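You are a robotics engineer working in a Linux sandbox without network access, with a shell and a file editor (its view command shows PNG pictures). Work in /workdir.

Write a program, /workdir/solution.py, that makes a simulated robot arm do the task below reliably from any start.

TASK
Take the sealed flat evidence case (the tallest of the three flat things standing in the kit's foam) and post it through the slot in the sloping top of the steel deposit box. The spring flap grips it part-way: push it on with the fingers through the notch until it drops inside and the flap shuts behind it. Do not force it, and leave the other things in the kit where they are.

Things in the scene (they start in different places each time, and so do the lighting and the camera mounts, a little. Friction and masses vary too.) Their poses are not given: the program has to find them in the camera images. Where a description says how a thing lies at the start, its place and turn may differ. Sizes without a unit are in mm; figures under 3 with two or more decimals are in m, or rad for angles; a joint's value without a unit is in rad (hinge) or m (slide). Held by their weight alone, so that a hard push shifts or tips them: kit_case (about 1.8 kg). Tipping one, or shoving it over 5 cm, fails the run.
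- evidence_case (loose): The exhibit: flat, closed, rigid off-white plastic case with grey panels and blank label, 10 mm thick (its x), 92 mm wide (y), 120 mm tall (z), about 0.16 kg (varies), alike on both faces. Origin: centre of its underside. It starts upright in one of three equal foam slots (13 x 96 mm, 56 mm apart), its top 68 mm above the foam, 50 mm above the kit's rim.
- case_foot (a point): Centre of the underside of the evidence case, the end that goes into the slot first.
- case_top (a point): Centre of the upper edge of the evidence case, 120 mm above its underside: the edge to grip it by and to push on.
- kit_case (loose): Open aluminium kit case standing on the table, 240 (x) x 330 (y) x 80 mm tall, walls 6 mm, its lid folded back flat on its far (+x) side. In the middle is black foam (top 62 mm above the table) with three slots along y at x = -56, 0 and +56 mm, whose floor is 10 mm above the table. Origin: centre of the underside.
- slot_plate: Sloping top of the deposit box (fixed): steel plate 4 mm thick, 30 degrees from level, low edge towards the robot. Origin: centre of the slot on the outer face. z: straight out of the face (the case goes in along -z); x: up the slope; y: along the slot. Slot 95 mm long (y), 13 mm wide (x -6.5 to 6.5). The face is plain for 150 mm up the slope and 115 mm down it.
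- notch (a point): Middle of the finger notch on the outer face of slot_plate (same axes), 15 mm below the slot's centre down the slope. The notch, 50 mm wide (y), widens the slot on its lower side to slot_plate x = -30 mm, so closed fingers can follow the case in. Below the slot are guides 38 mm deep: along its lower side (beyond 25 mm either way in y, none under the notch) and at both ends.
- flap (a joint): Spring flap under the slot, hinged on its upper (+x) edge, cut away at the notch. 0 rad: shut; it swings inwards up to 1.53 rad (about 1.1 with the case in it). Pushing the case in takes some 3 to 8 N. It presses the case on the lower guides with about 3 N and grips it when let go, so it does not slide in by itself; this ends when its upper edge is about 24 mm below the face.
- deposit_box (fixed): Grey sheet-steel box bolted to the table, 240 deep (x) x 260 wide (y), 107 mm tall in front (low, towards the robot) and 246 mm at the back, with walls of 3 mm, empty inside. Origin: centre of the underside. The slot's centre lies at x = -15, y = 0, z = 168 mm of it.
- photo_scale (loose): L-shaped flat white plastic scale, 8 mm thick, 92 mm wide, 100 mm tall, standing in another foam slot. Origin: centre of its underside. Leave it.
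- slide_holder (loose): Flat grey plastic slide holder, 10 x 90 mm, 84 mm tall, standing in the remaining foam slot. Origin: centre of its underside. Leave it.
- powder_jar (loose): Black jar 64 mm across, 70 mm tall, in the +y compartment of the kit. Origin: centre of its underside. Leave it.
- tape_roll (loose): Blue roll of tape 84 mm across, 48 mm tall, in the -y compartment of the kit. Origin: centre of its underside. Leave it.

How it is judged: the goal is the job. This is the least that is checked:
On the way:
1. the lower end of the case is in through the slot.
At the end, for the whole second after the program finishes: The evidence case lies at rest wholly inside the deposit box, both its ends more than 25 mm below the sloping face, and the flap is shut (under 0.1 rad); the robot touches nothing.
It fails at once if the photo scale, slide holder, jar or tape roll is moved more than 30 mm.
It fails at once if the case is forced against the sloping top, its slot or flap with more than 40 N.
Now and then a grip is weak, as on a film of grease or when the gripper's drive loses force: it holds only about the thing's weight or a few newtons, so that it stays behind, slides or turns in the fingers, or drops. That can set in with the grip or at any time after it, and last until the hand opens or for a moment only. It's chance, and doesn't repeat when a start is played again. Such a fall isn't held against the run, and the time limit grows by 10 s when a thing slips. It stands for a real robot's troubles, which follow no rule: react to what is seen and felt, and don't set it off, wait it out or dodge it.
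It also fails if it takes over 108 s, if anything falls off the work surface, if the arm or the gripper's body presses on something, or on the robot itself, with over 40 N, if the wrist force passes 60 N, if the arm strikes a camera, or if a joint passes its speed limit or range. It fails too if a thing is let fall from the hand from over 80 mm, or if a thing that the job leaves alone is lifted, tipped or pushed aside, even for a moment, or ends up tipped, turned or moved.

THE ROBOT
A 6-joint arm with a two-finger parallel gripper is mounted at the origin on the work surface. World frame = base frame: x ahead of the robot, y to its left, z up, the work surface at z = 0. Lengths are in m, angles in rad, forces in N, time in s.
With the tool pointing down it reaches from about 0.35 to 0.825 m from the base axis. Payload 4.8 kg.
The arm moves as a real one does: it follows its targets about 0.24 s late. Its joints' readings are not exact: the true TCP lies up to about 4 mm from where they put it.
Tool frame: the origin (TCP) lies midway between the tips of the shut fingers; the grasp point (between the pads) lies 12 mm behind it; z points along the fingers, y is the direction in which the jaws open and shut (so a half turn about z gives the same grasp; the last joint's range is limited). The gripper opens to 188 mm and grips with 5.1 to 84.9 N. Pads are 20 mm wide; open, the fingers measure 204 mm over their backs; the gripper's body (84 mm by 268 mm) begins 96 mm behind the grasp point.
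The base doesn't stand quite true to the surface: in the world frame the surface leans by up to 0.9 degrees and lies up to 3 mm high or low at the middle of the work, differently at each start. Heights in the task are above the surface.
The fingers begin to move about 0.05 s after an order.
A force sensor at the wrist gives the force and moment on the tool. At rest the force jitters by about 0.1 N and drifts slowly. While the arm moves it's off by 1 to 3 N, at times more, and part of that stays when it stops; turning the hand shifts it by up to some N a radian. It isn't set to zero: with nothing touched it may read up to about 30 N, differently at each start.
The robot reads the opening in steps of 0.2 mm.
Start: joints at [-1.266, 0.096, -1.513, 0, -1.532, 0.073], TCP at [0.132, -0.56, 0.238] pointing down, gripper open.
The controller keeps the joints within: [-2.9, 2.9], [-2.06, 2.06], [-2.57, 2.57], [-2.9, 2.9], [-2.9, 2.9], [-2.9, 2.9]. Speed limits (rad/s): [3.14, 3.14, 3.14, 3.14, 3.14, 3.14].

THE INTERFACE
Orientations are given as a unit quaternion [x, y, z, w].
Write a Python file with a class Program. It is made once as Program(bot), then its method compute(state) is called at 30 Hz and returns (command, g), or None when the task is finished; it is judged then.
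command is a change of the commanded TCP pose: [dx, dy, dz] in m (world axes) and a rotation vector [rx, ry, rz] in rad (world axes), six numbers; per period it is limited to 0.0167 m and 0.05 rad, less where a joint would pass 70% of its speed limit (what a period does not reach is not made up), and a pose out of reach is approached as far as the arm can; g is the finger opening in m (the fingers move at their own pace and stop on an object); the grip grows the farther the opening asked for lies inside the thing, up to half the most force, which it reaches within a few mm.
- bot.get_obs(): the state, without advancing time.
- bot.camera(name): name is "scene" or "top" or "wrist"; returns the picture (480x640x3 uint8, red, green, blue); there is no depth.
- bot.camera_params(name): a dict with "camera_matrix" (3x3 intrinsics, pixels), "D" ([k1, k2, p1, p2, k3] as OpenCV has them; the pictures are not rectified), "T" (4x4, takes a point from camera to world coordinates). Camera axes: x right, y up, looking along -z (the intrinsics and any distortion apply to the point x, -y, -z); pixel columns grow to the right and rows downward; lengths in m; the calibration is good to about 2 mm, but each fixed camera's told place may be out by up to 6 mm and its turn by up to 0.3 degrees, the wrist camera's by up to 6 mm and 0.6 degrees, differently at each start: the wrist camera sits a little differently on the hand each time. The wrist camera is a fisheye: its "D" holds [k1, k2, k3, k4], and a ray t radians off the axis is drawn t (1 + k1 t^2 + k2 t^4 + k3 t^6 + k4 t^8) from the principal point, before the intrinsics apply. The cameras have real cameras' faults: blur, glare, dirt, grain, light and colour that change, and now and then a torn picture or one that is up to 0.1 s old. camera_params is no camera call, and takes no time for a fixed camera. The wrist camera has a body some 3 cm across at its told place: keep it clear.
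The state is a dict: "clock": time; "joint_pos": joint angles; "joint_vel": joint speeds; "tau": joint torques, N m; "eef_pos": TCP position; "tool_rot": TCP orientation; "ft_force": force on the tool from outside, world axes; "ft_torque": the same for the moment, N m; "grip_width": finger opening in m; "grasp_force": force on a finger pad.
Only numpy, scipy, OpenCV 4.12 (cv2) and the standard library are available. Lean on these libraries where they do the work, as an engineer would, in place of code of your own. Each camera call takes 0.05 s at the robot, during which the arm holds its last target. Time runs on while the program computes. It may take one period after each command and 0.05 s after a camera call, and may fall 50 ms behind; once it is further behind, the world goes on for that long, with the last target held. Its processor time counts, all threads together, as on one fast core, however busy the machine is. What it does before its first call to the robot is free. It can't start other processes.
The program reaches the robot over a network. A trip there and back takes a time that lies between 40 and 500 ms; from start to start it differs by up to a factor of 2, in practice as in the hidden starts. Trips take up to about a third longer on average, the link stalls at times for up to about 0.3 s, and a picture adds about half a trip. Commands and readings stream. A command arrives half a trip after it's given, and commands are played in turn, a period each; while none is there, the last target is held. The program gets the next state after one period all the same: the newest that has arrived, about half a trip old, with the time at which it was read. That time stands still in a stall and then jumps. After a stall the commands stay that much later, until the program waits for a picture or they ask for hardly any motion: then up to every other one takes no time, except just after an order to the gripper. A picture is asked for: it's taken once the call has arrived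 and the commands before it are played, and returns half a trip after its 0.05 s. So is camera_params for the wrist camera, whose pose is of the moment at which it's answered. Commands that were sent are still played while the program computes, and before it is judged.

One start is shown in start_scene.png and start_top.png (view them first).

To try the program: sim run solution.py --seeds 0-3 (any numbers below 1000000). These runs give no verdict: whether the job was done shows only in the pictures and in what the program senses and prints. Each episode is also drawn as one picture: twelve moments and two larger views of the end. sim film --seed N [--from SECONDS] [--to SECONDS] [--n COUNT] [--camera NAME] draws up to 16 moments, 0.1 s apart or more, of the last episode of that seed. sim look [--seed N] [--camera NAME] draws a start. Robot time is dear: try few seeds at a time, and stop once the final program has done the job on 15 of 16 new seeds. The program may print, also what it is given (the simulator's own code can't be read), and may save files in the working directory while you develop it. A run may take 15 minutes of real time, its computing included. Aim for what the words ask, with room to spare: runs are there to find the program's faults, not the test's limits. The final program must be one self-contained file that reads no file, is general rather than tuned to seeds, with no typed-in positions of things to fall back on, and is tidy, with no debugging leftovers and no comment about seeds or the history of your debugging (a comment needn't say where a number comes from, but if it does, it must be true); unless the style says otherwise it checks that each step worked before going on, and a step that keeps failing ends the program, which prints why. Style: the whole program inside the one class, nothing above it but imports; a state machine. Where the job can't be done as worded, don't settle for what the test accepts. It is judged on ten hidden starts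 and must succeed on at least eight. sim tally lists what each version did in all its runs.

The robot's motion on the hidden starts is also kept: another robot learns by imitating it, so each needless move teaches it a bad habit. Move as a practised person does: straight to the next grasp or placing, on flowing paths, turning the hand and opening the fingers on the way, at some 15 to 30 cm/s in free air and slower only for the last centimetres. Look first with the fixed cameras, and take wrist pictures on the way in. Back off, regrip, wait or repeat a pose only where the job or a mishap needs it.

View /workdir/start_scene.png

View /workdir/start_top.png

```bash
cd /workdir; ls -la; sim --help; sim run --help; sim look --help; sim film --help; nproc; python3 -c "import cv2, scipy; print(cv2.__version__, scipy.__version__)"; python3 -c "import matplotlib"
```

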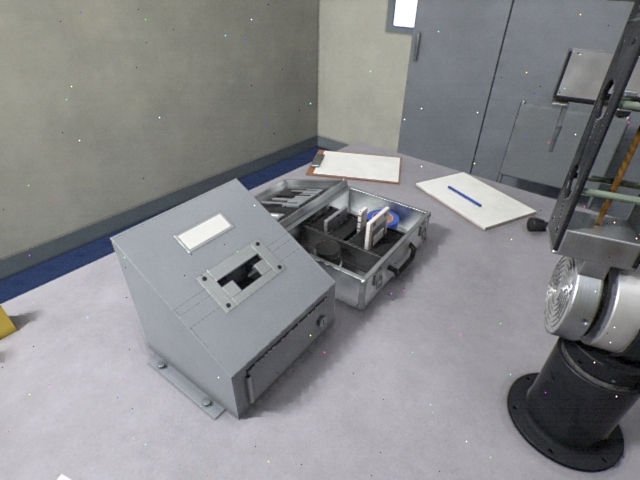

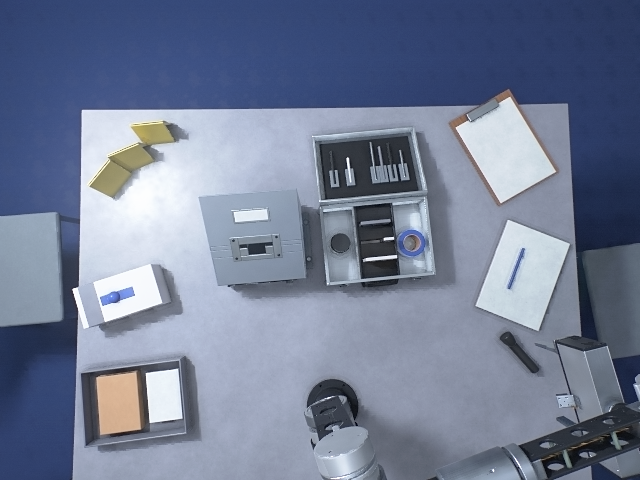

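```text
total 768
drwxr-xr-x  3 agent agent   4096 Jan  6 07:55 .
drwxr-xr-x 23 root  root    4096 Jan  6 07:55 ..
drwxr-xr-x  2 agent agent   4096 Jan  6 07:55 pics
-rw-r--r--  1 agent agent 398034 Jan  1  1970 start_scene.png
-rw-r--r--  1 agent agent 369863 Jan  1  1970 start_top.png
usage: sim [-h] {run,look,film,tally} ...

positional arguments:
  {run,look,film,tally}

options:
  -h, --help            show this help message and exit
usage: sim run [-h] [--seeds SEEDS] [--film] program

positional arguments:
  program

options:
  -h, --help     show this help message and exit
  --seeds SEEDS
  --film
usage: sim look [-h] [--seed SEED] [--camera CAMERA]

options:
  -h, --help       show this help message and exit
  --seed SEED
  --camera CAMERA
usage: sim film [-h] [--seed SEED] [--from START] [--to STOP] [--n N]
                [--camera CAMERA]

options:
  -h, --help       show this help message and exit
  --seed SEED
  --from START
  --to STOP
  --n N
  --camera CAMERA
4
4.12.0 1.16.1
Traceback (most recent call last):
  File "<string>", line 1, in <module>
    import matplotlib
ModuleNotFoundError: No module named 'matplotlib'
```

```bash
cd /workdir; for s in 0 1 2 3 4 5 6 7; do sim look --seed $s --camera top; sim look --seed $s --camera scene; done; sim look --seed 0 --camera wrist; ls pics; sim tally
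```

```text
picture: /workdir/pics/look_1.png
picture: /workdir/pics/look_2.png
picture: /workdir/pics/look_3.png
picture: /workdir/pics/look_4.png
picture: /workdir/pics/look_5.png
picture: /workdir/pics/look_6.png
picture: /workdir/pics/look_7.png
picture: /workdir/pics/look_8.png
picture: /workdir/pics/look_9.png
picture: /workdir/pics/look_10.png
picture: /workdir/pics/look_11.png
picture: /workdir/pics/look_12.png
picture: /workdir/pics/look_13.png
picture: /workdir/pics/look_14.png
picture: /workdir/pics/look_15.png
picture: /workdir/pics/look_16.png
picture: /workdir/pics/look_17.png
look_1.png
look_10.png
look_11.png
look_12.png
look_13.png
look_14.png
look_15.png
look_16.png
look_17.png
look_2.png
look_3.png
look_4.png
look_5.png
look_6.png
look_7.png
look_8.png
look_9.png
no runs yet
```

```bash
cd /workdir; mkdir -p dev; python3 -c "
import cv2,numpy as np
for o,n in((1,'top'),(2,'scene')):
    im=[cv2.imread(f'pics/look_{o+2*i}.png') for i in range(8)]
    print(im[0].shape)
    im.append(cv2.imread(f'start_{n}.png'))
    cv2.imwrite(f'dev/m_{n}.png',np.vstack([np.hstack(im[i*3:i*3+3]) for i in range(3)]))
"
```

View /workdir/dev/m_top.png

View /workdir/dev/m_scene.png

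View /workdir/pics/look_17.png

```text
(480, 640, 3)
(480, 640, 3)
```

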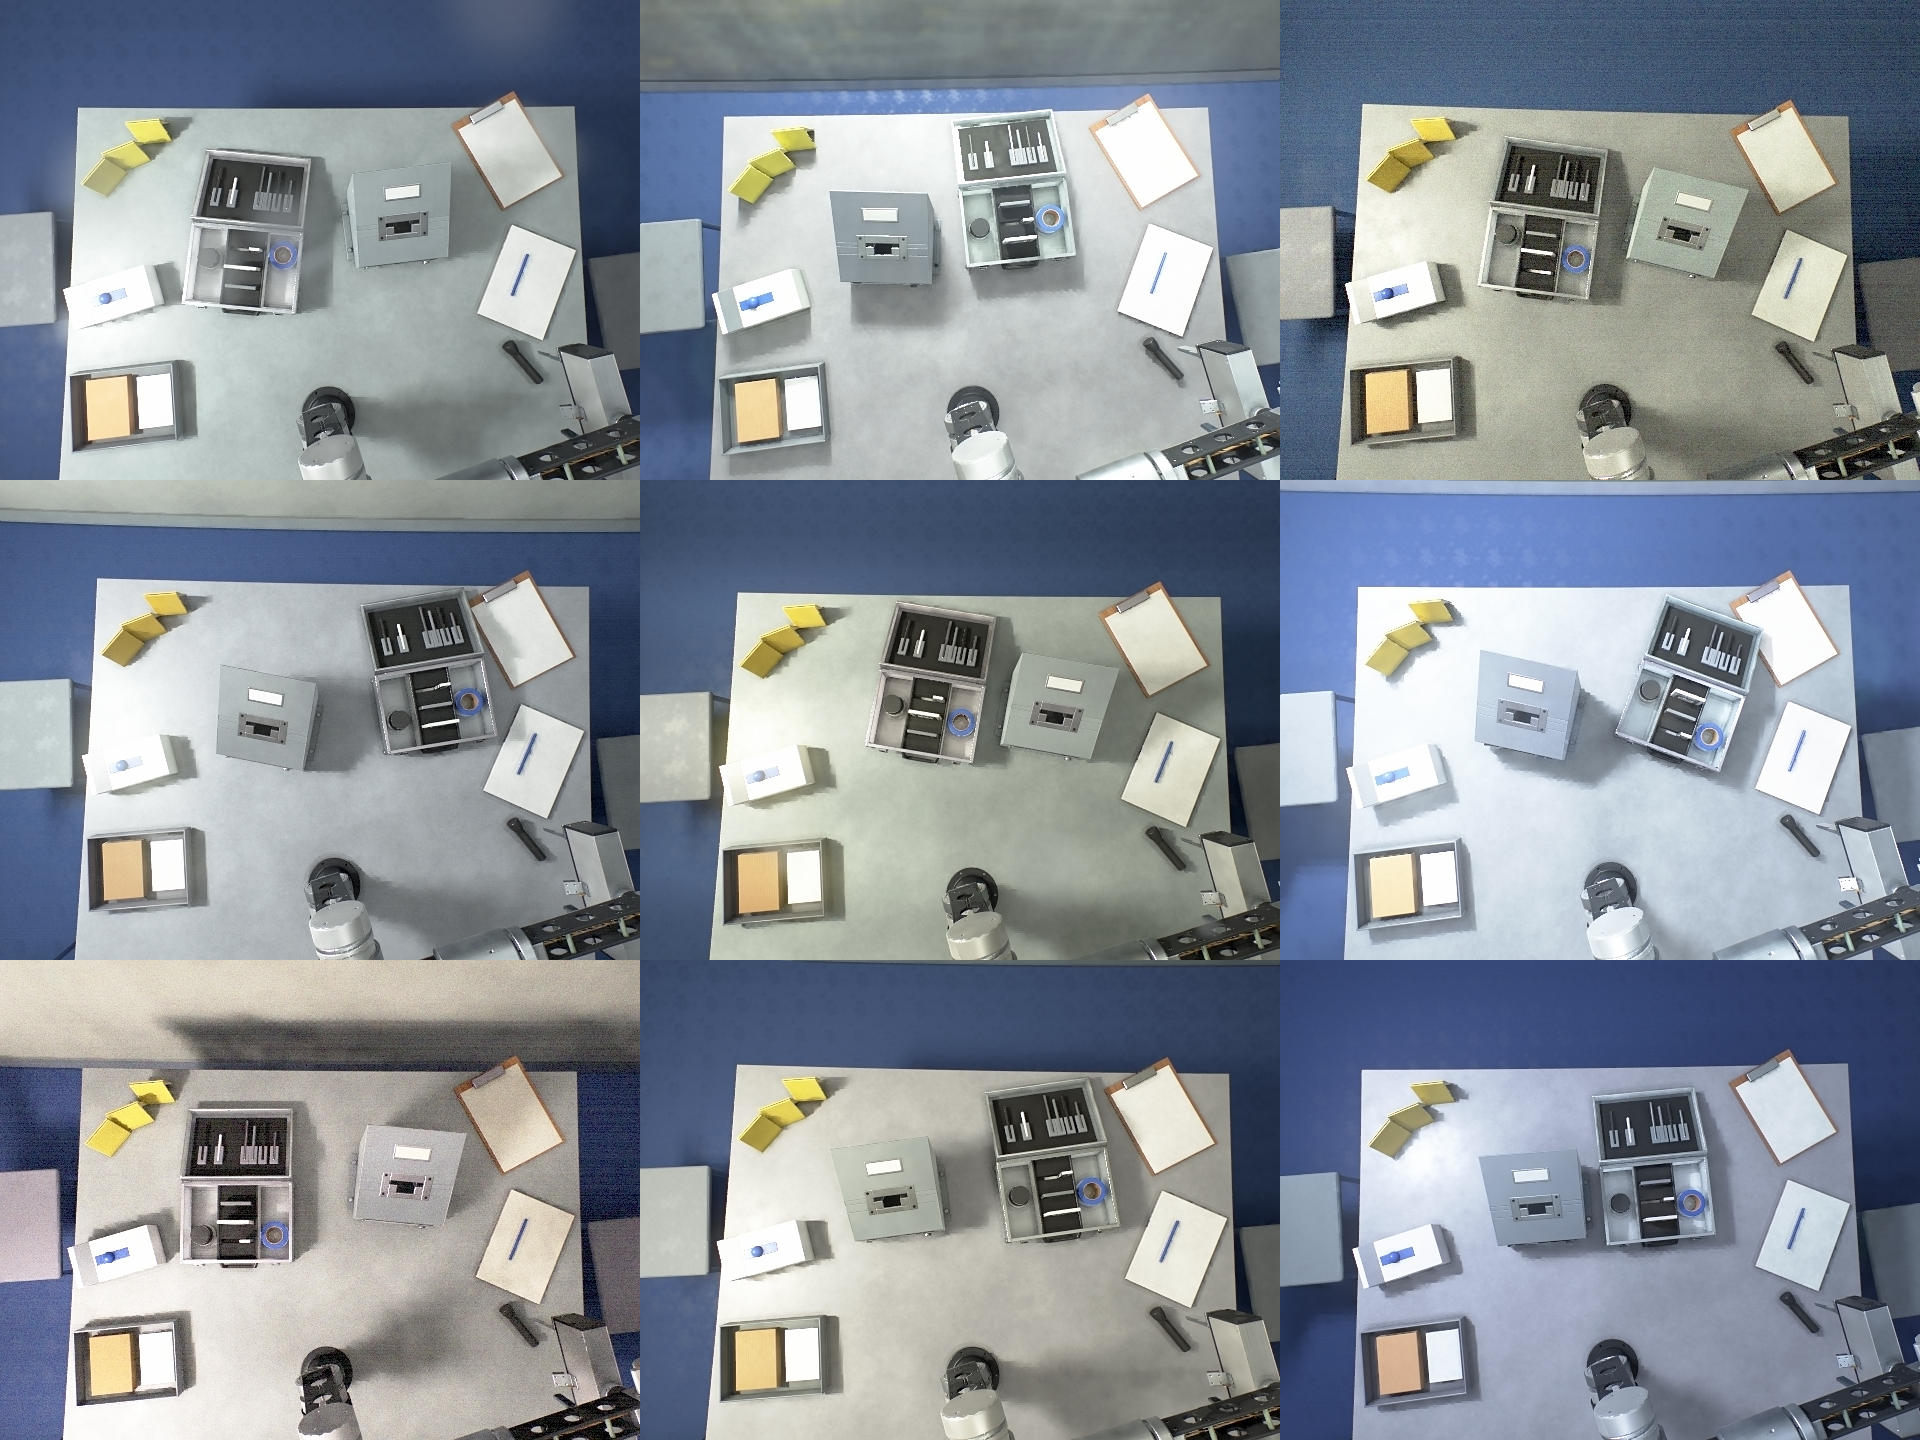

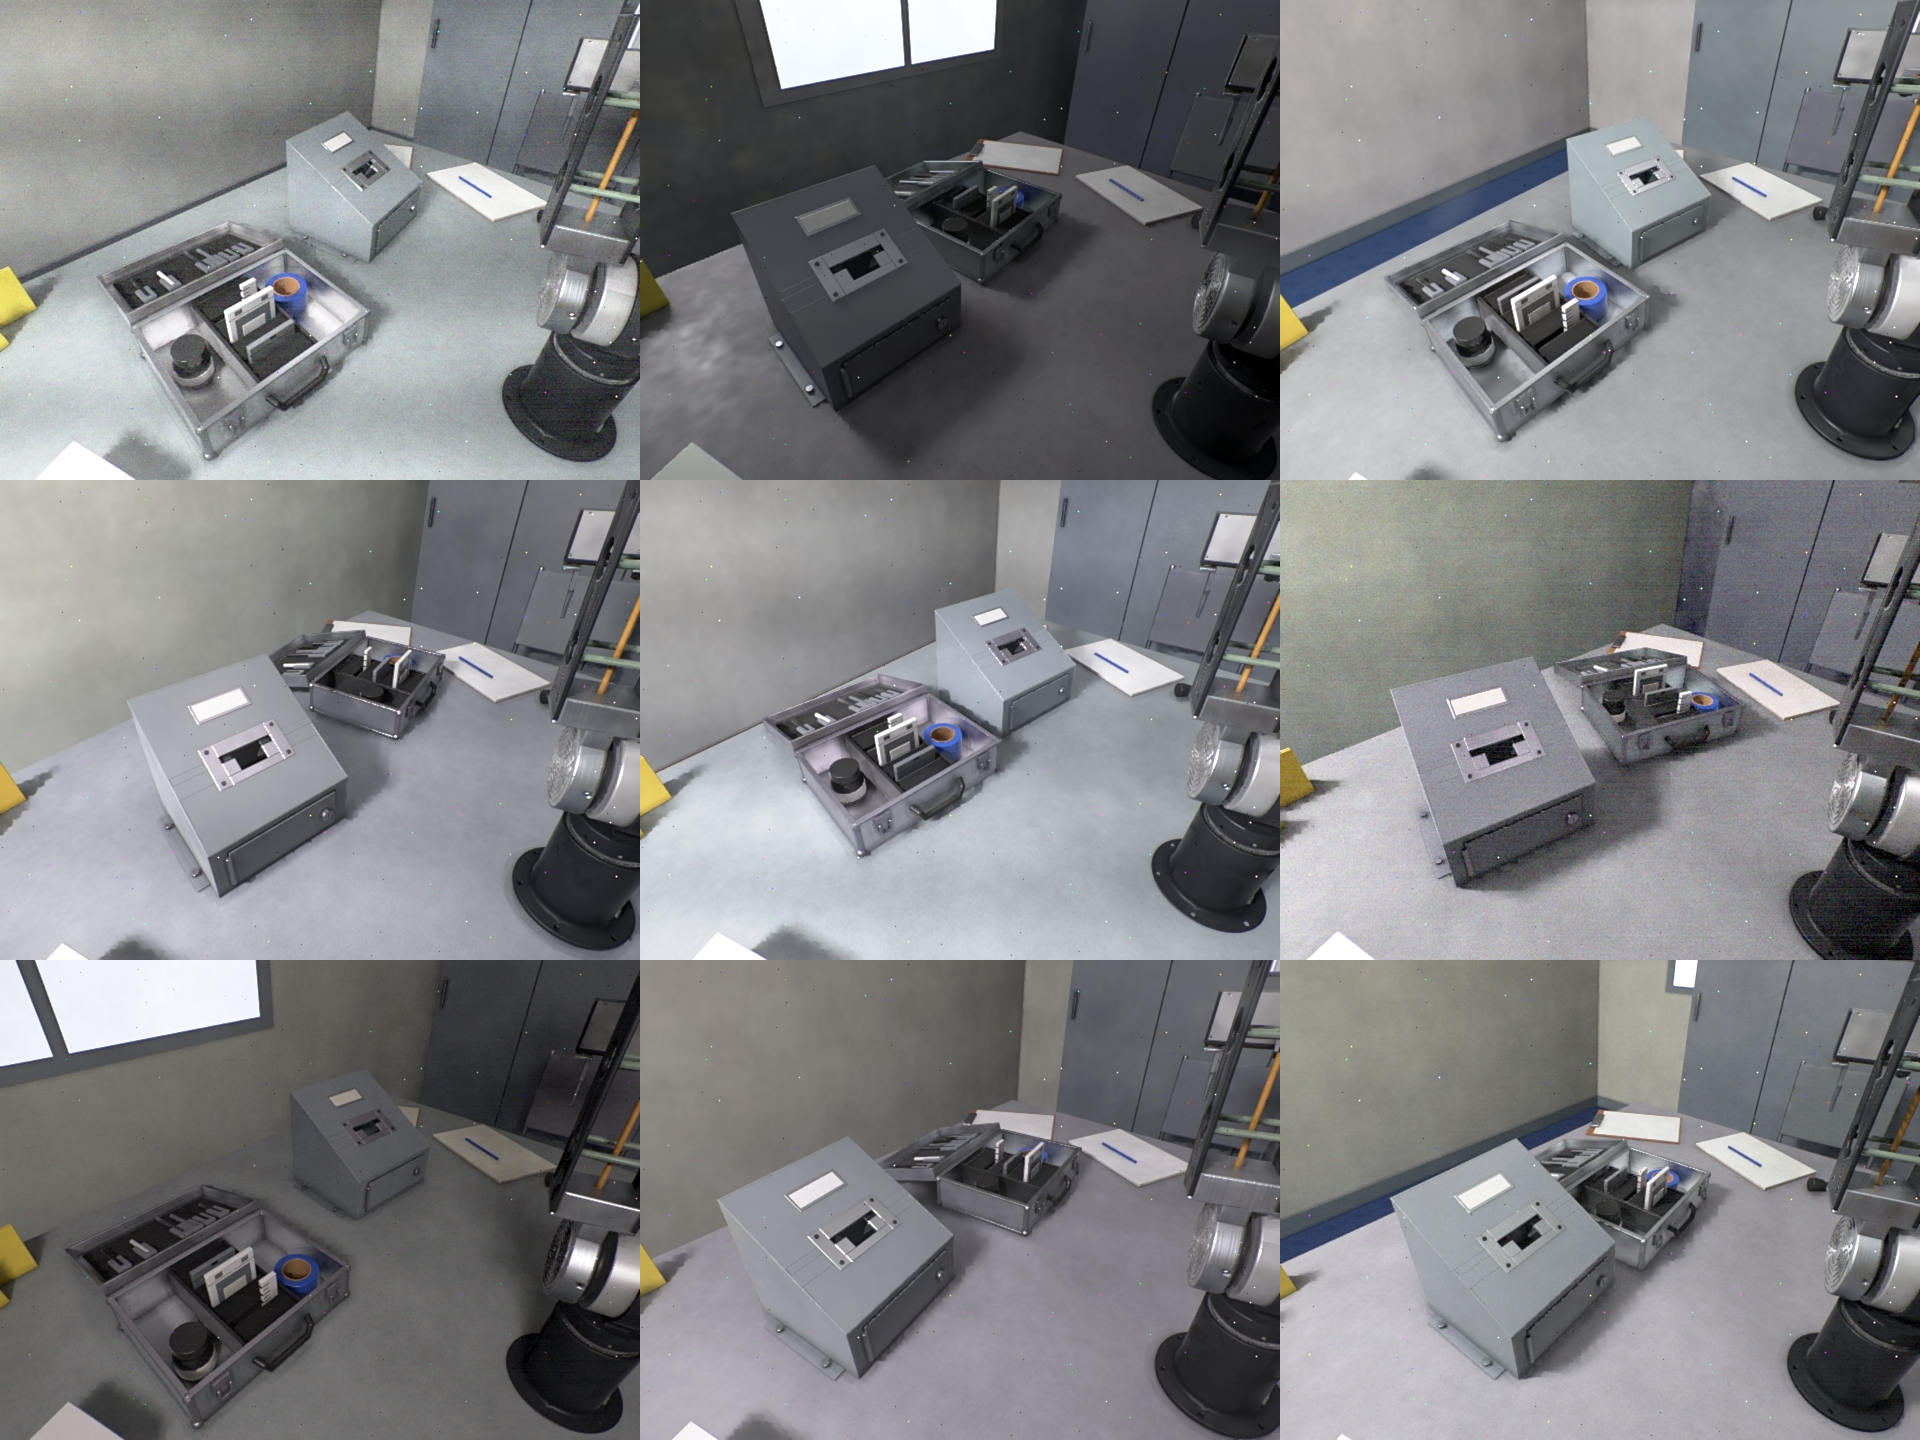

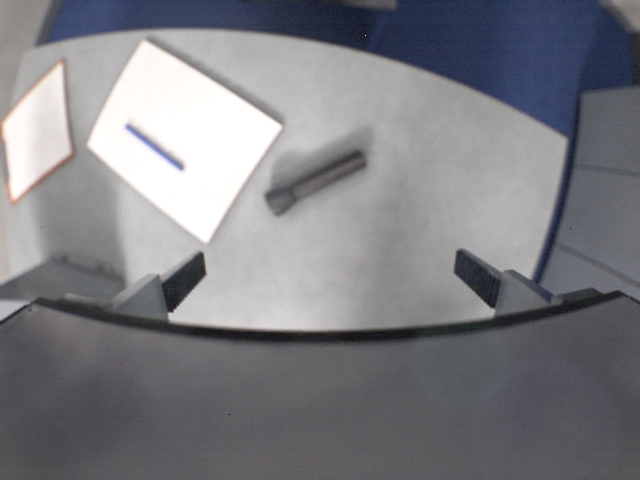

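```bash
cd /workdir; mkdir -p dev/d0; cat > dev/probe0.py <<'E'
import numpy as np, pickle, time, os
class Program:
    def __init__(s,bot): s.bot=bot
    def compute(s,st):
        d={'st':st}
        for n in('top','scene','wrist'):
            d[n]=(s.bot.camera(n),s.bot.camera_params(n))
            print(n,s.bot.get_obs()['clock'])
        k=len(os.listdir('/workdir/dev/d0'))
        pickle.dump(d,open(f'/workdir/dev/d0/{k}.pkl','wb'))
        if k==0:
            np.set_printoptions(precision=4,suppress=True)
            print(st)
            for n in('top','scene','wrist'): print(n,d[n][1])
        return None
E
time sim run dev/probe0.py --seeds 0-0; ls dev/d0; sim tally
```

```text
seed 0: ran (3.28 s)
  peaks (forces smoothed over 0.04 s; joint_speed as a share of its limit): {'wrist_N': 2.22, 'joint_speed': 0.01}
  printed:
    top 0.3833
    scene 0.9333
    wrist 1.8167
    {'clock': 0.0, 'joint_pos': array([-1.2658,  0.1009, -1.5195,  0.0045, -1.5281,  0.0733]), 'joint_vel': array([ 0.002 , -0.0074,  0.0074, -0.0026,  0.0056, -0.0006]), 'tau': array([ -0.0647, -22.2554,  19.7166,  -1.2199,  -0.019 ,   0.0027]), 'eef_pos': array([ 0.1335, -0.5581,  0.2322]), 'tool_rot': array([ 0.784 , -0.6207, -0.0016, -0.0038]), 'ft_force': array([  8.3328,  16.1837, -27.1184]), 'ft_torque': array([ 0.5535, -0.0233,  0.157 ]), 'grasp_force': 0.0, 'grip_width': 0.18821200000000002}
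    top {'camera_matrix': array([[397.3,   0. , 322.7],
           [  0. , 397.3, 247.2],
           [  0. ,   0. ,   1. ]]), 'D': array([0.0292, 0.    , 0.    , 0.    , 0.    ]), 'T': array([[-0.0074,  0.997 , -0.0776,  0.4161],
           [-1.    , -0.0078, -0.0056,  0.0081],
           [-0.0062,  0.0776,  0.997 ,  1.2606],
           [ 0.    ,  0.    ,  0.    ,  1.    ]])}
    scene {'camera_matrix': array([[392.58,   0.  , 317.79],
           [  0.  , 392.03, 239.69],
           [  0.  ,   0.  ,   1.  ]]), 'D': array([-0.0553,  0.0612, -0.0003,  0.0012, -0.0208]), 'T': array([[-0.7337,  0.4068, -0.5442,  0.0472],
           [-0.6795, -0.4415,  0.586 ,  0.5021],
           [-0.0019,  0.7997,  0.6004,  0.5982],
           [ 0.    ,  0.    ,  0.    ,  1.    ]])}
    wrist {'camera_matrix': array([[299.452,   0.   , 323.8  ],
           [  0.   , 299.64 , 224.608],
           [  0.   ,   0.   ,   1.   ]]), 'D': array([-0.0207, -0.0039,  0.0027, -0.0013]), 'T': array([[-0.9735,  0.2234,  0.0498,  0.1537],
           [-0.2289, -0.9472, -0.2246, -0.6266],
           [-0.003 , -0.23  ,  0.9732,  0.4318],
           [ 0.    ,  0.    ,  0.    ,  1.    ]])}
1 run
0.pkl
version 1, dev/probe0.py: 1 runs, on seeds 0; peak wrist force 2 N, highest fall 0 mm, largest shift of a thing to be left alone 0 mm
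The program as it stands hasn't run.

real	0m5.121s
user	0m0.037s
sys	0m0.013s
```

```bash
cd /workdir; cat > dev/probe0.py <<'E'
import numpy as np, pickle, time, os
class Program:
    def __init__(s,bot): s.bot=bot
    def compute(s,st):
        d={'st':st}
        for n in('top','scene'):
            d[n]=(s.bot.camera(n),s.bot.camera_params(n))
        k=len(os.listdir('/workdir/dev/d0'))
        pickle.dump(d,open(f'/workdir/dev/d0/{k}_{os.getpid()}_{time.time_ns()%100000}.pkl','wb'))
        print(k,np.round(d['top'][1]['T'][:3,3],4),np.round(d['scene'][1]['T'][:3,3],4))
        return None
E
sim run dev/probe0.py --seeds 1-11 | grep -v peaks; ls dev/d0; python3 -c "
import pickle,numpy as np
from scipy.spatial.transform import Rotation as R
np.set_printoptions(precision=4,suppress=True)
d=pickle.load(open('dev/d0/0.pkl','rb'))
s=d['st'];M=np.eye(4);M[:3,:3]=R.from_quat(s['tool_rot']).as_matrix();M[:3,3]=s['eef_pos']
print(M);print(np.linalg.inv(M)@d['wrist'][1]['T'])"
```

```text
seed 1: ran (2.33 s)
  printed:
    4 [0.4142 0.0303 1.2801] [0.0568 0.4862 0.558 ]
seed 2: ran (2.46 s)
  printed:
    3 [0.4063 0.0328 1.2837] [0.0649 0.5073 0.5805]
seed 3: ran (2.13 s)
  printed:
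    1 [0.4036 0.0239 1.2817] [0.0571 0.4954 0.5716]
seed 4: ran (2.68 s)
  printed:
    2 [0.4107 0.0195 1.2863] [0.0683 0.5245 0.5836]
seed 5: ran (2.13 s)
  printed:
    5 [0.4086 0.0247 1.2694] [0.0536 0.4874 0.5825]
seed 6: ran (2.11 s)
  printed:
    7 [0.449  0.0118 1.2755] [0.055  0.4998 0.5923]
seed 7: ran (2.51 s)
  printed:
    6 [0.3862 0.0044 1.2636] [0.0374 0.4832 0.5562]
seed 8: ran (2.53 s)
  printed:
    8 [0.4369 0.0393 1.275 ] [0.0833 0.507  0.5534]
seed 9: ran (2.13 s)
  printed:
    9 [0.4216 0.0354 1.2838] [0.0603 0.5172 0.5652]
seed 10: ran (2.12 s)
  printed:
    10 [0.4482 0.0122 1.2914] [0.0562 0.5087 0.5843]
seed 11: ran (2.5 s)
  printed:
    11 [0.3977 0.0274 1.2864] [0.0385 0.5263 0.5686]
11 run
0.pkl
10_2697_94951.pkl
11_2700_23184.pkl
1_1959_1785.pkl
2_1961_85595.pkl
3_1958_43972.pkl
4_1955_74644.pkl
5_2344_21059.pkl
6_2350_91974.pkl
7_2347_60671.pkl
8_2353_27917.pkl
9_2694_73284.pkl
[[ 0.2294 -0.9733  0.0022  0.1335]
 [-0.9733 -0.2294  0.0079 -0.5581]
 [-0.0072 -0.004  -1.      0.2322]
 [ 0.      0.      0.      1.    ]]
[[-0.0006  0.9748  0.223   0.0699]
 [ 1.      0.0008 -0.0008 -0.0047]
 [-0.0009  0.223  -0.9748 -0.2001]
 [ 0.      0.      0.      1.    ]]
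```

```bash
cd /workdir; cat > dev/lib.py <<'E'
import cv2,numpy as np,pickle,glob
from scipy.spatial.transform import Rotation as R
np.set_printoptions(precision=4,suppress=True,linewidth=160)
def proj(p,P,fish=False):
    T=p['T'];c=(P-T[:3,3])@T[:3,:3]*[1,-1,-1]
    if fish: return cv2.fisheye.projectPoints(c.reshape(-1,1,3),np.zeros(3),np.zeros(3),p['camera_matrix'],p['D'])[0].reshape(-1,2)
    return cv2.projectPoints(c.reshape(-1,3),np.zeros(3),np.zeros(3),p['camera_matrix'],p['D'])[0].reshape(-1,2)
def rect(img,p,M,xs,ys,fish=False,z=0):
    X,Y=np.meshgrid(xs,ys,indexing='ij');P=np.stack([X,Y,0*X+z],-1).reshape(-1,3)@M[:3,:3].T+M[:3,3]
    uv=proj(p,P,fish).reshape(*X.shape,2).astype('f4')
    return cv2.remap(img,uv[...,0],uv[...,1],cv2.INTER_CUBIC)
def save(n,im): cv2.imwrite('/workdir/dev/'+n+'.png',im[...,::-1] if im.ndim==3 else im)
def d0(): return [pickle.load(open(f,'rb')) for f in sorted(glob.glob('/workdir/dev/d0/*.pkl'),key=lambda f:int(f.split('/')[-1].split('.')[0].split('_')[0]))]
E
cd dev; python3 -c "
from lib import *
D=d0();d=D[0]
ims=[]
for z in(.08,.168):
    im=rect(*d['top'],np.eye(4),np.arange(.95,.25,-.0007),np.arange(.5,-.5,-.0007),z=z)
    for x in np.arange(.3,.95,.1): cv2.putText(im,'%.1f'%x,(0,int((.95-x)/.0007)),0,.5,(255,0,0))
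    ims.append(im)
save('a',np.vstack(ims))
"
```

View /workdir/dev/a.png

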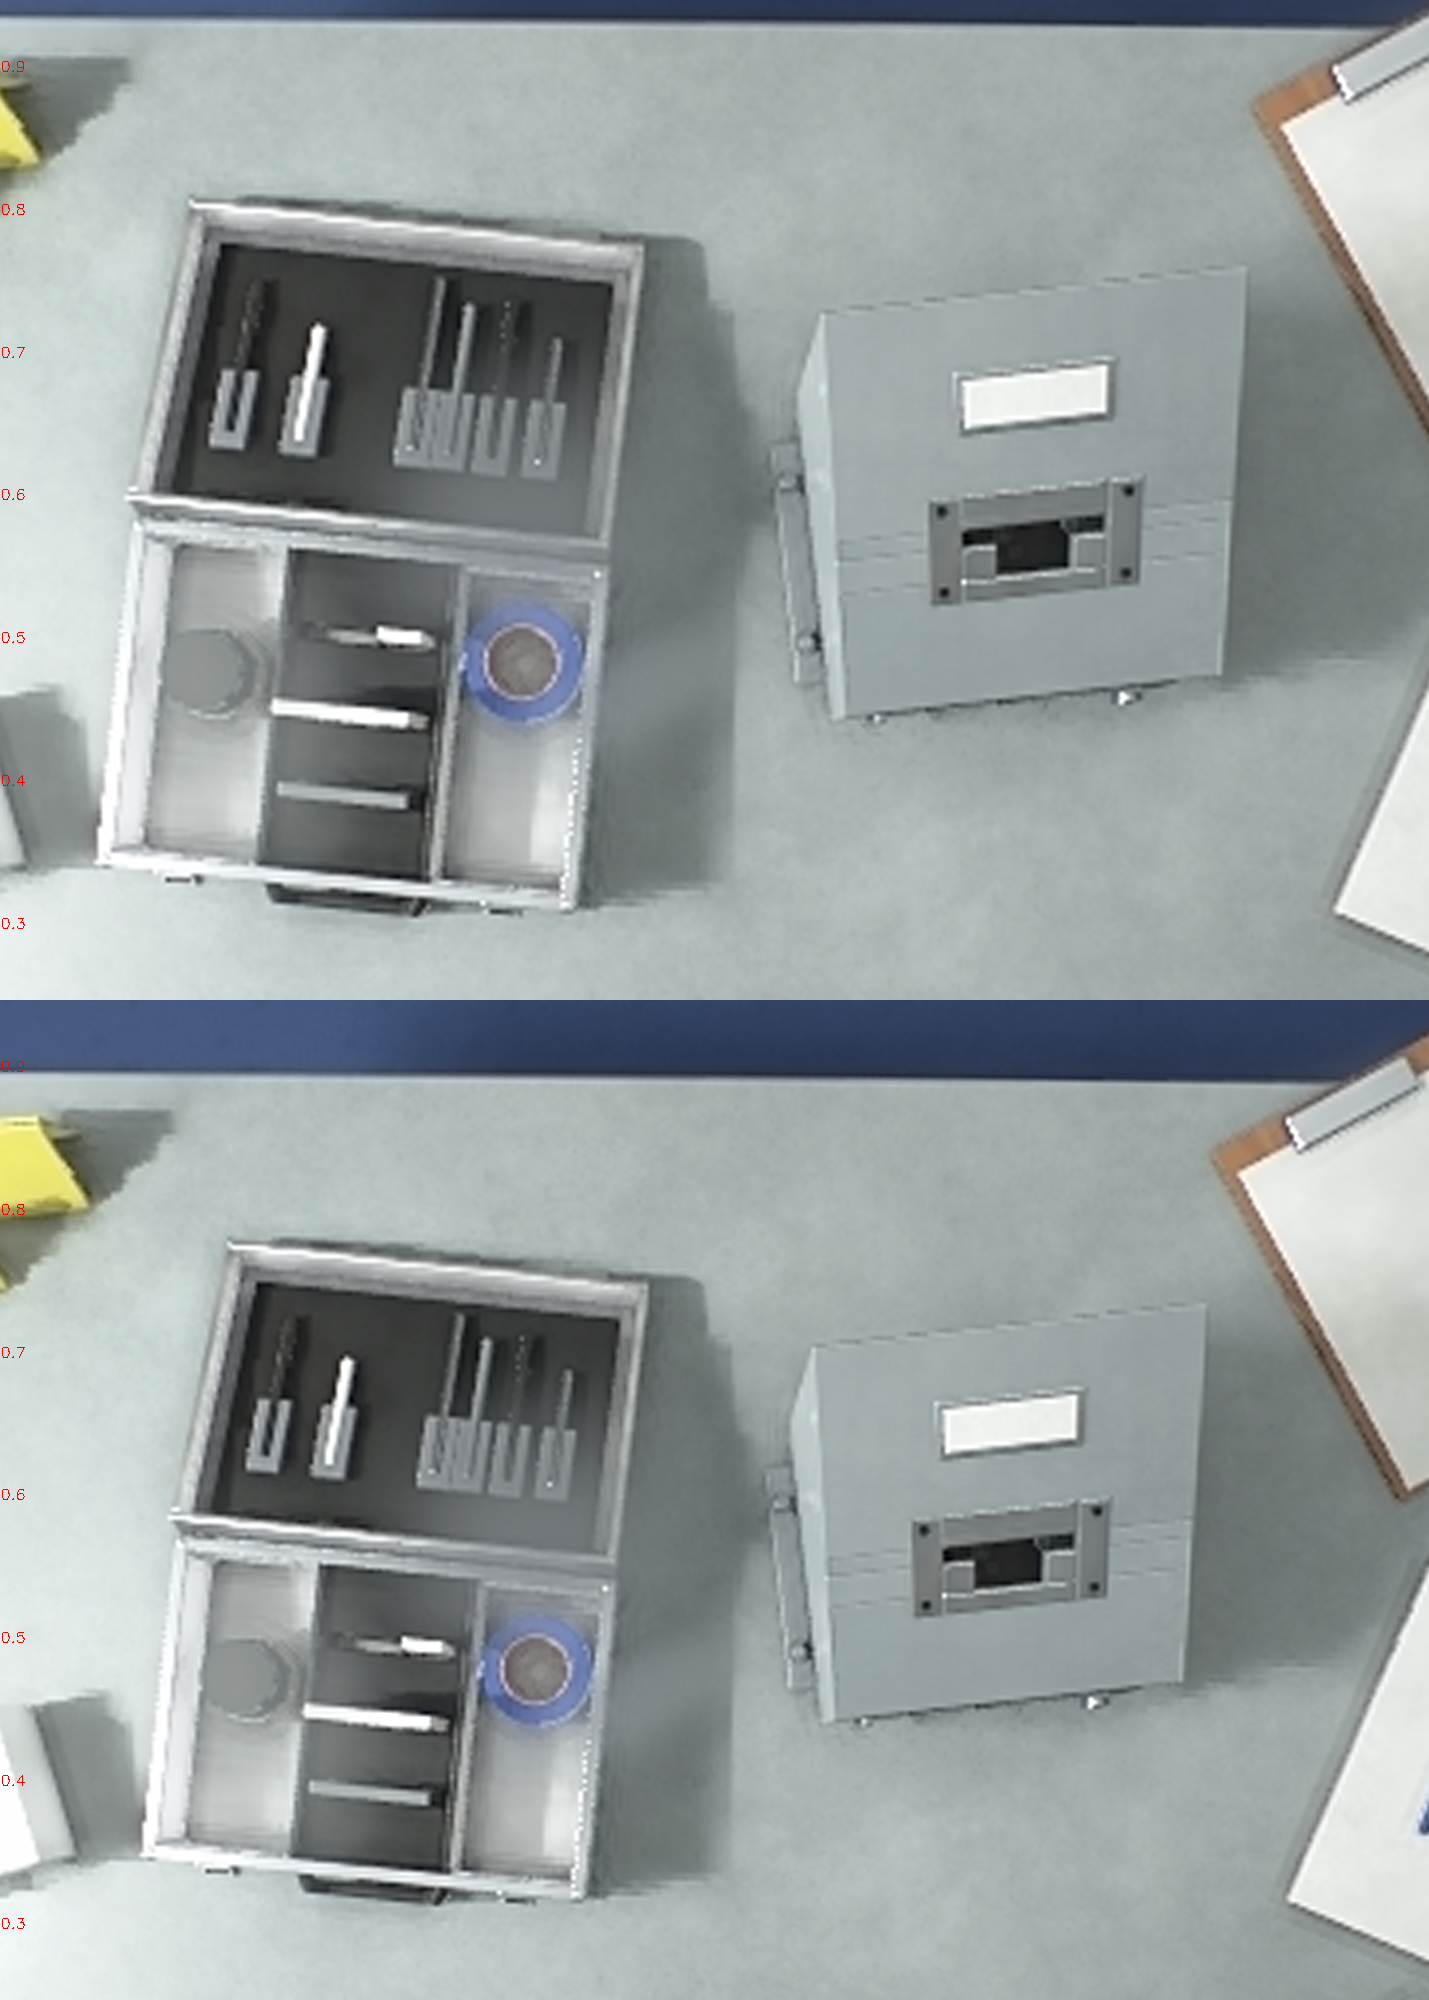

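```bash
cd /workdir; cat > dev/base.txt <<'E'
import numpy as np, pickle
from scipy.spatial.transform import Rotation as R
class Program:
    def __init__(s,bot): s.bot=bot; s.gen=None; s.log=[]; s.pics={}; s.g=.188
    def compute(s,st):
        s.st=st
        if s.gen is None:
            s.p=np.array(st['eef_pos']); s.r=R.from_quat(st['tool_rot']); s.gen=s.script()
        c=next(s.gen,None)
        s.log.append((st,s.p.copy(),s.r.as_quat(),s.g))
        if c is None:
            pickle.dump((s.log,s.pics),open('/workdir/dev/'+s.NAME+'.pkl','wb')); return None
        return c,s.g
    def move(s,p,r,T):
        p0,r0=s.p.copy(),s.r; w=(r*r0.inv()).as_rotvec(); n=int(T*30)
        for i in range(1,n+1):
            t=i/n;u=t**3*(10-15*t+6*t*t)
            pn=p0+u*(p-p0);rn=R.from_rotvec(u*w)*r0
            c=np.r_[pn-s.p,(rn*s.r.inv()).as_rotvec()];s.p,s.r=pn,rn
            yield c
    def wait(s,T):
        for i in range(int(T*30)): yield np.zeros(6)
    def pic(s,k,cam='wrist'):
        im=s.bot.camera(cam);st=s.bot.get_obs();s.pics[k]=(im,s.bot.camera_params(cam),st,s.bot.get_obs())
    def frames(s,kx,ky,kyaw,bx,by,byaw):
        K=R.from_euler('z',kyaw,degrees=True);B=R.from_euler('ZY',[byaw,-30],degrees=True)
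        F=R.from_matrix(np.array([[0,-1,0],[-1,0,0],[0,0,-1.]]))
        return np.array([kx,ky,.13]),K,K*F,np.array([bx,by,.168]),B,B*F
E
cat dev/base.txt - > dev/probe1.py <<'E'
    NAME='p1'
    def script(s):
        k,K,KT,b,B,BT=s.frames(.4544,.2515,-5.5,.565,-.207,6)
        s.g=.05
        yield from s.move(np.array([.3,-.4,.33]),s.r,1.5)
        yield from s.move(b+B.apply([0,0,.13]),BT,2)
        yield from s.wait(.6); s.pic('b130')
        s.g=0
        yield from s.move(b+B.apply([0,0,.05]),BT,1)
        yield from s.wait(.6); s.pic('b50'); s.pic('b50s','scene')
        yield from s.move(b+B.apply([0,0,.13]),BT,1)
        s.g=.05
        yield from s.move(k+[0,0,.1],KT,2.5)
        yield from s.wait(.6); s.pic('k100')
        yield from s.move(k+[0,0,.04],KT,1)
        yield from s.wait(.6); s.pic('k40'); s.pic('k40s','scene')
E
sim run dev/probe1.py --seeds 0; cd dev; python3 -c "
from lib import *
L,P=pickle.load(open('p1.pkl','rb'))
k=list(P);save('a',np.vstack([np.hstack([P[j][0] for j in k[i:i+3]]) for i in(0,3)]))
for j in k:
    im,p,s,s2=P[j];M=np.eye(4);M[:3,:3]=R.from_quat(s['tool_rot']).as_matrix();M[:3,3]=s['eef_pos']
    if j[-1]!='s':print(j,s['clock'],s2['clock'],s['grip_width'],s['joint_pos'],(np.linalg.inv(M)@p['T'])[:3].ravel())
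for s,p,q,g in L[::6]: print('%.2f'%s['clock'],p,(s['eef_pos']-p)*1000,np.degrees((R.from_quat(s['tool_rot'])*R.from_quat(q).inv()).as_rotvec()),s['ft_force'],s['grip_width'])
"
```

View /workdir/dev/a.png

```text
seed 0: ran (17.32 s)
  peaks (forces smoothed over 0.04 s; joint_speed as a share of its limit): {'wrist_N': 3.21, 'joint_speed': 0.35}
seed 0 drawn, picture: /workdir/pics/film_13_0.png
1 run
b130 4.4833 4.825 0.050007 [-0.5323 -0.3894 -1.9185  0.3166 -1.1952  0.8812] [-0.0005  0.975   0.2222  0.0699  1.      0.0006 -0.0008 -0.0048 -0.0009  0.2222 -0.975  -0.2005]
b50 6.9833 7.3083 0.000422 [-0.4758 -0.2906 -1.9729  0.317  -1.0319  0.8879] [ 0.0001  0.9752  0.2215  0.0701  1.      0.0002 -0.0017 -0.0047 -0.0017  0.2215 -0.9752 -0.2006]
k100 12.5 12.8333 0.050007 [ 0.5874 -0.0461 -1.6626 -0.003  -1.5324  2.254 ] [-0.0005  0.975   0.2221  0.0699  1.      0.0007 -0.001  -0.0047 -0.0011  0.2221 -0.975  -0.2006]
k40 14.9917 15.3167 0.050007 [ 0.5874 -0.0301 -1.7595 -0.003  -1.4198  2.2544] [-0.0005  0.975   0.2222  0.0699  1.      0.0007 -0.0009 -0.0047 -0.001   0.2222 -0.975  -0.2005]
0.00 [ 0.1335 -0.5581  0.2322] [-0.0177 -0.0168 -0.0104] [0. 0. 0.] [  8.3328  16.1837 -27.1184] 0.18821200000000002
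0.03 [ 0.1384 -0.5534  0.2351] [-4.9164 -4.5442 -3.1463] [ 0.0274  0.0049 -0.0027] [  8.8919  16.0629 -27.9032] 0.18821200000000002
0.24 [ 0.1582 -0.5346  0.2468] [-24.7841 -23.4119 -14.7634] [ 0.023   0.0051 -0.0037] [  8.0474  16.2211 -28.0403] 0.186313
0.44 [ 0.1929 -0.5017  0.2671] [-59.3564 -55.9829 -35.4909] [ 0.0779  0.0183 -0.066 ] [  7.7758  15.6993 -29.5111] 0.144113
0.63 [ 0.2339 -0.4627  0.2912] [-95.5868 -90.308  -50.4124] [-0.2984  0.0835 -0.2694] [  7.9711  16.8526 -29.4512] 0.097904
0.83 [ 0.2703 -0.4281  0.3126] [-110.366  -106.0433  -57.6249] [-0.4734  0.0656 -0.102 ] [  6.4859  15.375  -28.6999] 0.054016
1.03 [ 0.293  -0.4067  0.3259] [-99.0761 -96.6044 -51.2076] [-0.5051  0.0495 -0.0254] [  8.2584  16.9363 -27.9842] 0.050007
1.24 [ 0.2999 -0.4001  0.3299] [-65.5581 -64.6681 -32.3761] [-0.4475  0.0715 -0.0149] [  7.4178  17.204  -28.595 ] 0.050007
1.44 [ 0.3005 -0.3995  0.3299] [-30.139  -29.58   -14.9735] [-0.2413  0.2872  0.4427] [  9.7971  16.4402 -28.7693] 0.050007
1.63 [ 0.3071 -0.3934  0.3282] [-17.2376 -16.1655  -0.6721] [-0.4364  1.2444  0.6087] [  8.9987  16.9523 -27.7441] 0.050007
1.84 [ 0.3244 -0.3773  0.324 ] [-27.2916 -25.4556   9.9347] [-0.9239  3.7246  1.0063] [  8.4239  16.5691 -28.7474] 0.050007
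2.04 [ 0.3524 -0.3513  0.3171] [-53.5596 -49.7391  18.8294] [-1.6811  7.7409  1.7684] [  8.454   16.4552 -29.3402] 0.050007
2.24 [ 0.3877 -0.3185  0.3084] [-80.5752 -75.6421  27.7097] [-2.3966 11.6338  2.6236] [  8.0914  15.671  -28.4227] 0.050007
2.43 [ 0.4249 -0.2839  0.2992] [-102.0267  -94.215    31.2472] [-2.6673 14.7284  3.265 ] [  8.4627  16.0956 -29.3702] 0.050007
2.64 [ 0.4583 -0.2529  0.291 ] [-106.7786  -98.2124   31.7017] [-2.7389 15.5126  3.506 ] [  8.1849  16.0873 -28.9348] 0.050007
2.83 [ 0.483  -0.2299  0.2849] [-98.3178 -90.7074  29.6174] [-2.6265 14.3662  3.2816] [  8.5976  17.2146 -28.6002] 0.050007
3.03 [ 0.4965 -0.2174  0.2815] [-75.8551 -69.9327  24.0462] [-2.1372 11.1117  2.4924] [  9.0196  15.6302 -27.0845] 0.050007
3.24 [ 0.5003 -0.2139  0.2806] [-46.0174 -41.6553  16.692 ] [-1.4254  6.7774  1.485 ] [  8.8877  16.0718 -28.3069] 0.050007
3.43 [ 0.5004 -0.2138  0.2806] [-21.8273 -16.701   11.1138] [-0.8195  3.4037  1.0661] [  8.6128  17.5817 -27.9793] 0.050007
3.63 [ 0.5004 -0.2138  0.2806] [-8.0972 -5.3362  7.836 ] [-0.5294  1.2911  0.3733] [  8.0717  16.4251 -29.7507] 0.050007
3.83 [ 0.5004 -0.2138  0.2806] [-3.0719 -2.2555  6.609 ] [-0.4172  0.4695 -0.0288] [  8.5303  16.149  -28.3696] 0.050007
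4.92 [ 0.5011 -0.2137  0.2793] [-2.1793 -1.6189  7.5751] [-0.3827  0.1891 -0.1871] [  8.2277  16.3568 -28.624 ] 0.050007
5.12 [ 0.5087 -0.2129  0.266 ] [-9.7702 -2.4184 20.7615] [-0.3826  0.191  -0.1871] [  7.9821  16.4612 -28.5704] 0.050007
5.33 [ 0.5227 -0.2114  0.2416] [-23.7835  -3.8732  45.1933] [-0.3816  0.1895 -0.1859] [  8.1191  16.4355 -28.3477] 0.02954
5.53 [ 0.5353 -0.2101  0.2197] [-34.2443  -5.3483  65.4287] [-0.5798  0.0008 -0.1923] [  8.0309  16.2499 -27.38  ] 0.000844
5.73 [ 0.54   -0.2096  0.2115] [-30.4608  -4.8644  58.1769] [-0.4888  0.0768 -0.1894] [  9.1397  15.9089 -26.9806] 0.000422
5.93 [ 0.5401 -0.2096  0.2113] [-18.159   -3.4544  35.7593] [-0.3914  0.1817 -0.1834] [  9.447   16.8402 -27.8923] 0.000422
6.13 [ 0.5401 -0.2096  0.2113] [-7.3943 -1.7761 16.8739] [-0.2834  0.1826 -0.1879] [  8.0484  16.0907 -28.8786] 0.000422
6.33 [ 0.5401 -0.2096  0.2113] [-2.6529 -1.2548  8.8846] [-0.2958  0.1583 -0.193 ] [  8.3407  16.3091 -28.3933] 0.000422
7.96 [ 0.5394 -0.2097  0.2126] [-0.6535 -1.4611  4.9089] [-0.3823  0.1892 -0.1868] [  8.3392  16.482  -28.4326] 0.000422
8.15 [ 0.5318 -0.2105  0.2258] [ 6.9417 -0.6662 -8.2876] [-0.3831  0.1878 -0.1869] [  8.4459  16.7686 -28.3749] 0.000422
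8.35 [ 0.5178 -0.212   0.2503] [ 20.9452   0.8176 -32.7191] [-0.383   0.1906 -0.1852] [  8.3104  16.4592 -28.1701] 0.000422
8.56 [ 0.5052 -0.2133  0.2721] [ 31.6293   3.474  -54.5201] [-0.2454  0.4089 -0.079 ] [  8.7138  16.996  -29.4506] 0.000422
8.76 [ 0.5005 -0.2138  0.2804] [ 27.1619   3.3552 -48.3766] [-0.2087  0.4773 -0.0927] [ 10.0474  16.8845 -28.6731] 0.000422
8.96 [ 0.5003 -0.2131  0.2805] [ 15.6257  -0.1273 -23.6325] [-0.3577  0.1937 -0.1484] [  8.1025  15.4122 -28.3787] 0.000422
9.16 [ 0.4995 -0.2049  0.2796] [  5.7255 -10.38    -3.3945] [-0.4537 -0.388   0.0142] [  8.6308  16.5297 -27.811 ] 0.000422
9.35 [ 0.4972 -0.1818  0.2771] [  3.0749 -33.9456   6.8487] [-0.4627 -1.8272  0.5709] [  8.7963  16.3281 -28.3963] 0.017302
9.56 [ 0.4933 -0.142   0.2728] [  5.3054 -72.8796  13.5034] [-0.3804 -4.3416  1.3793] [  8.7331  16.278  -28.6898] 0.048952
9.75 [ 0.4878 -0.087   0.2668] [   8.7924 -123.7432   21.9867] [-0.8151 -7.3606  2.1454] [  8.2489  15.0538 -27.7543] 0.050007
9.96 [ 0.4814 -0.0216  0.2597] [  14.6579 -159.9578   26.0495] [ -0.3872 -10.1033   3.5233] [  7.506   15.5993 -29.1926] 0.050007
10.14 [0.4745 0.0478 0.2521] [  18.5997 -192.6211   29.5268] [ -0.2332 -12.2083   4.4071] [  8.6914  16.7055 -29.6798] 0.050007
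10.35 [0.4679 0.1144 0.2449] [  20.5785 -202.7078   30.4355] [  0.0063 -12.85     4.7478] [  8.6554  14.5471 -29.4546] 0.050007
10.55 [0.4623 0.1715 0.2387] [  18.3927 -195.624    27.6075] [  0.2304 -12.2684   4.6352] [  9.1043  15.937  -28.2531] 0.050007
10.75 [0.4581 0.2141 0.2341] [  16.4549 -170.4283   25.2909] [  0.3    -10.673    4.1294] [  8.3419  14.4995 -27.1714] 0.050007
10.96 [0.4555 0.2399 0.2313] [  11.7483 -126.5842   21.2189] [ 0.2782 -7.9868  3.4077] [ 10.2922  15.9109 -29.1959] 0.050007
11.14 [0.4545 0.2503 0.2301] [  7.7752 -87.2069  17.3284] [-0.0437 -5.4506  2.3905] [  7.3223  16.6556 -28.2387] 0.050007
11.36 [0.4544 0.2515 0.23  ] [  2.5744 -42.6262  12.3545] [-0.1596 -2.5744  1.3064] [  8.3616  16.2095 -28.6066] 0.050007
11.56 [0.4544 0.2515 0.23  ] [ -0.0248 -16.9074   8.9254] [-0.2636 -0.8591  0.5558] [  8.1257  16.4814 -28.5163] 0.050007
11.75 [0.4544 0.2515 0.23  ] [ 1.1151 -4.5314  7.0591] [-0.1379 -0.3846  0.1848] [  9.2565  16.1103 -28.3871] 0.050007
11.95 [0.4544 0.2515 0.23  ] [-0.5116 -2.1259  6.476 ] [-0.3012  0.0713  0.0475] [  9.322   16.1615 -29.1477] 0.050007
13.04 [0.4544 0.2515 0.2248] [-1.4079 -1.5302 11.431 ] [-0.3821  0.2655  0.0176] [  8.8118  16.4552 -28.585 ] 0.050007
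13.23 [0.4544 0.2515 0.2074] [-1.4108 -1.5359 28.8265] [-0.3823  0.2654  0.0173] [  8.8931  16.4364 -28.8461] 0.050007
13.44 [0.4544 0.2515 0.1857] [-1.4168 -1.5291 50.5418] [-0.382   0.2661  0.0188] [  8.6949  16.4332 -28.9063] 0.050007
13.64 [0.4544 0.2515 0.1721] [-0.3233 -0.82   58.5993] [-0.28    0.1114  0.02  ] [  8.2883  16.0068 -29.0436] 0.050007
13.83 [0.4544 0.2515 0.17  ] [-0.9601 -1.2527 43.2352] [-0.3617  0.232   0.0135] [  7.8013  15.6179 -28.5854] 0.050007
14.04 [0.4544 0.2515 0.17  ] [-1.322  -1.4688 22.8127] [-0.3937  0.2862  0.0151] [  8.4847  16.8943 -28.9168] 0.050007
14.23 [0.4544 0.2515 0.17  ] [-1.4399 -1.5338 11.2627] [-0.3927  0.2858  0.0158] [  8.3381  16.2987 -28.966 ] 0.050007
14.43 [0.4544 0.2515 0.17  ] [-1.3631 -1.4924  7.4591] [-0.3771  0.2611  0.018 ] [  8.7292  15.9328 -29.2859] 0.050007
```

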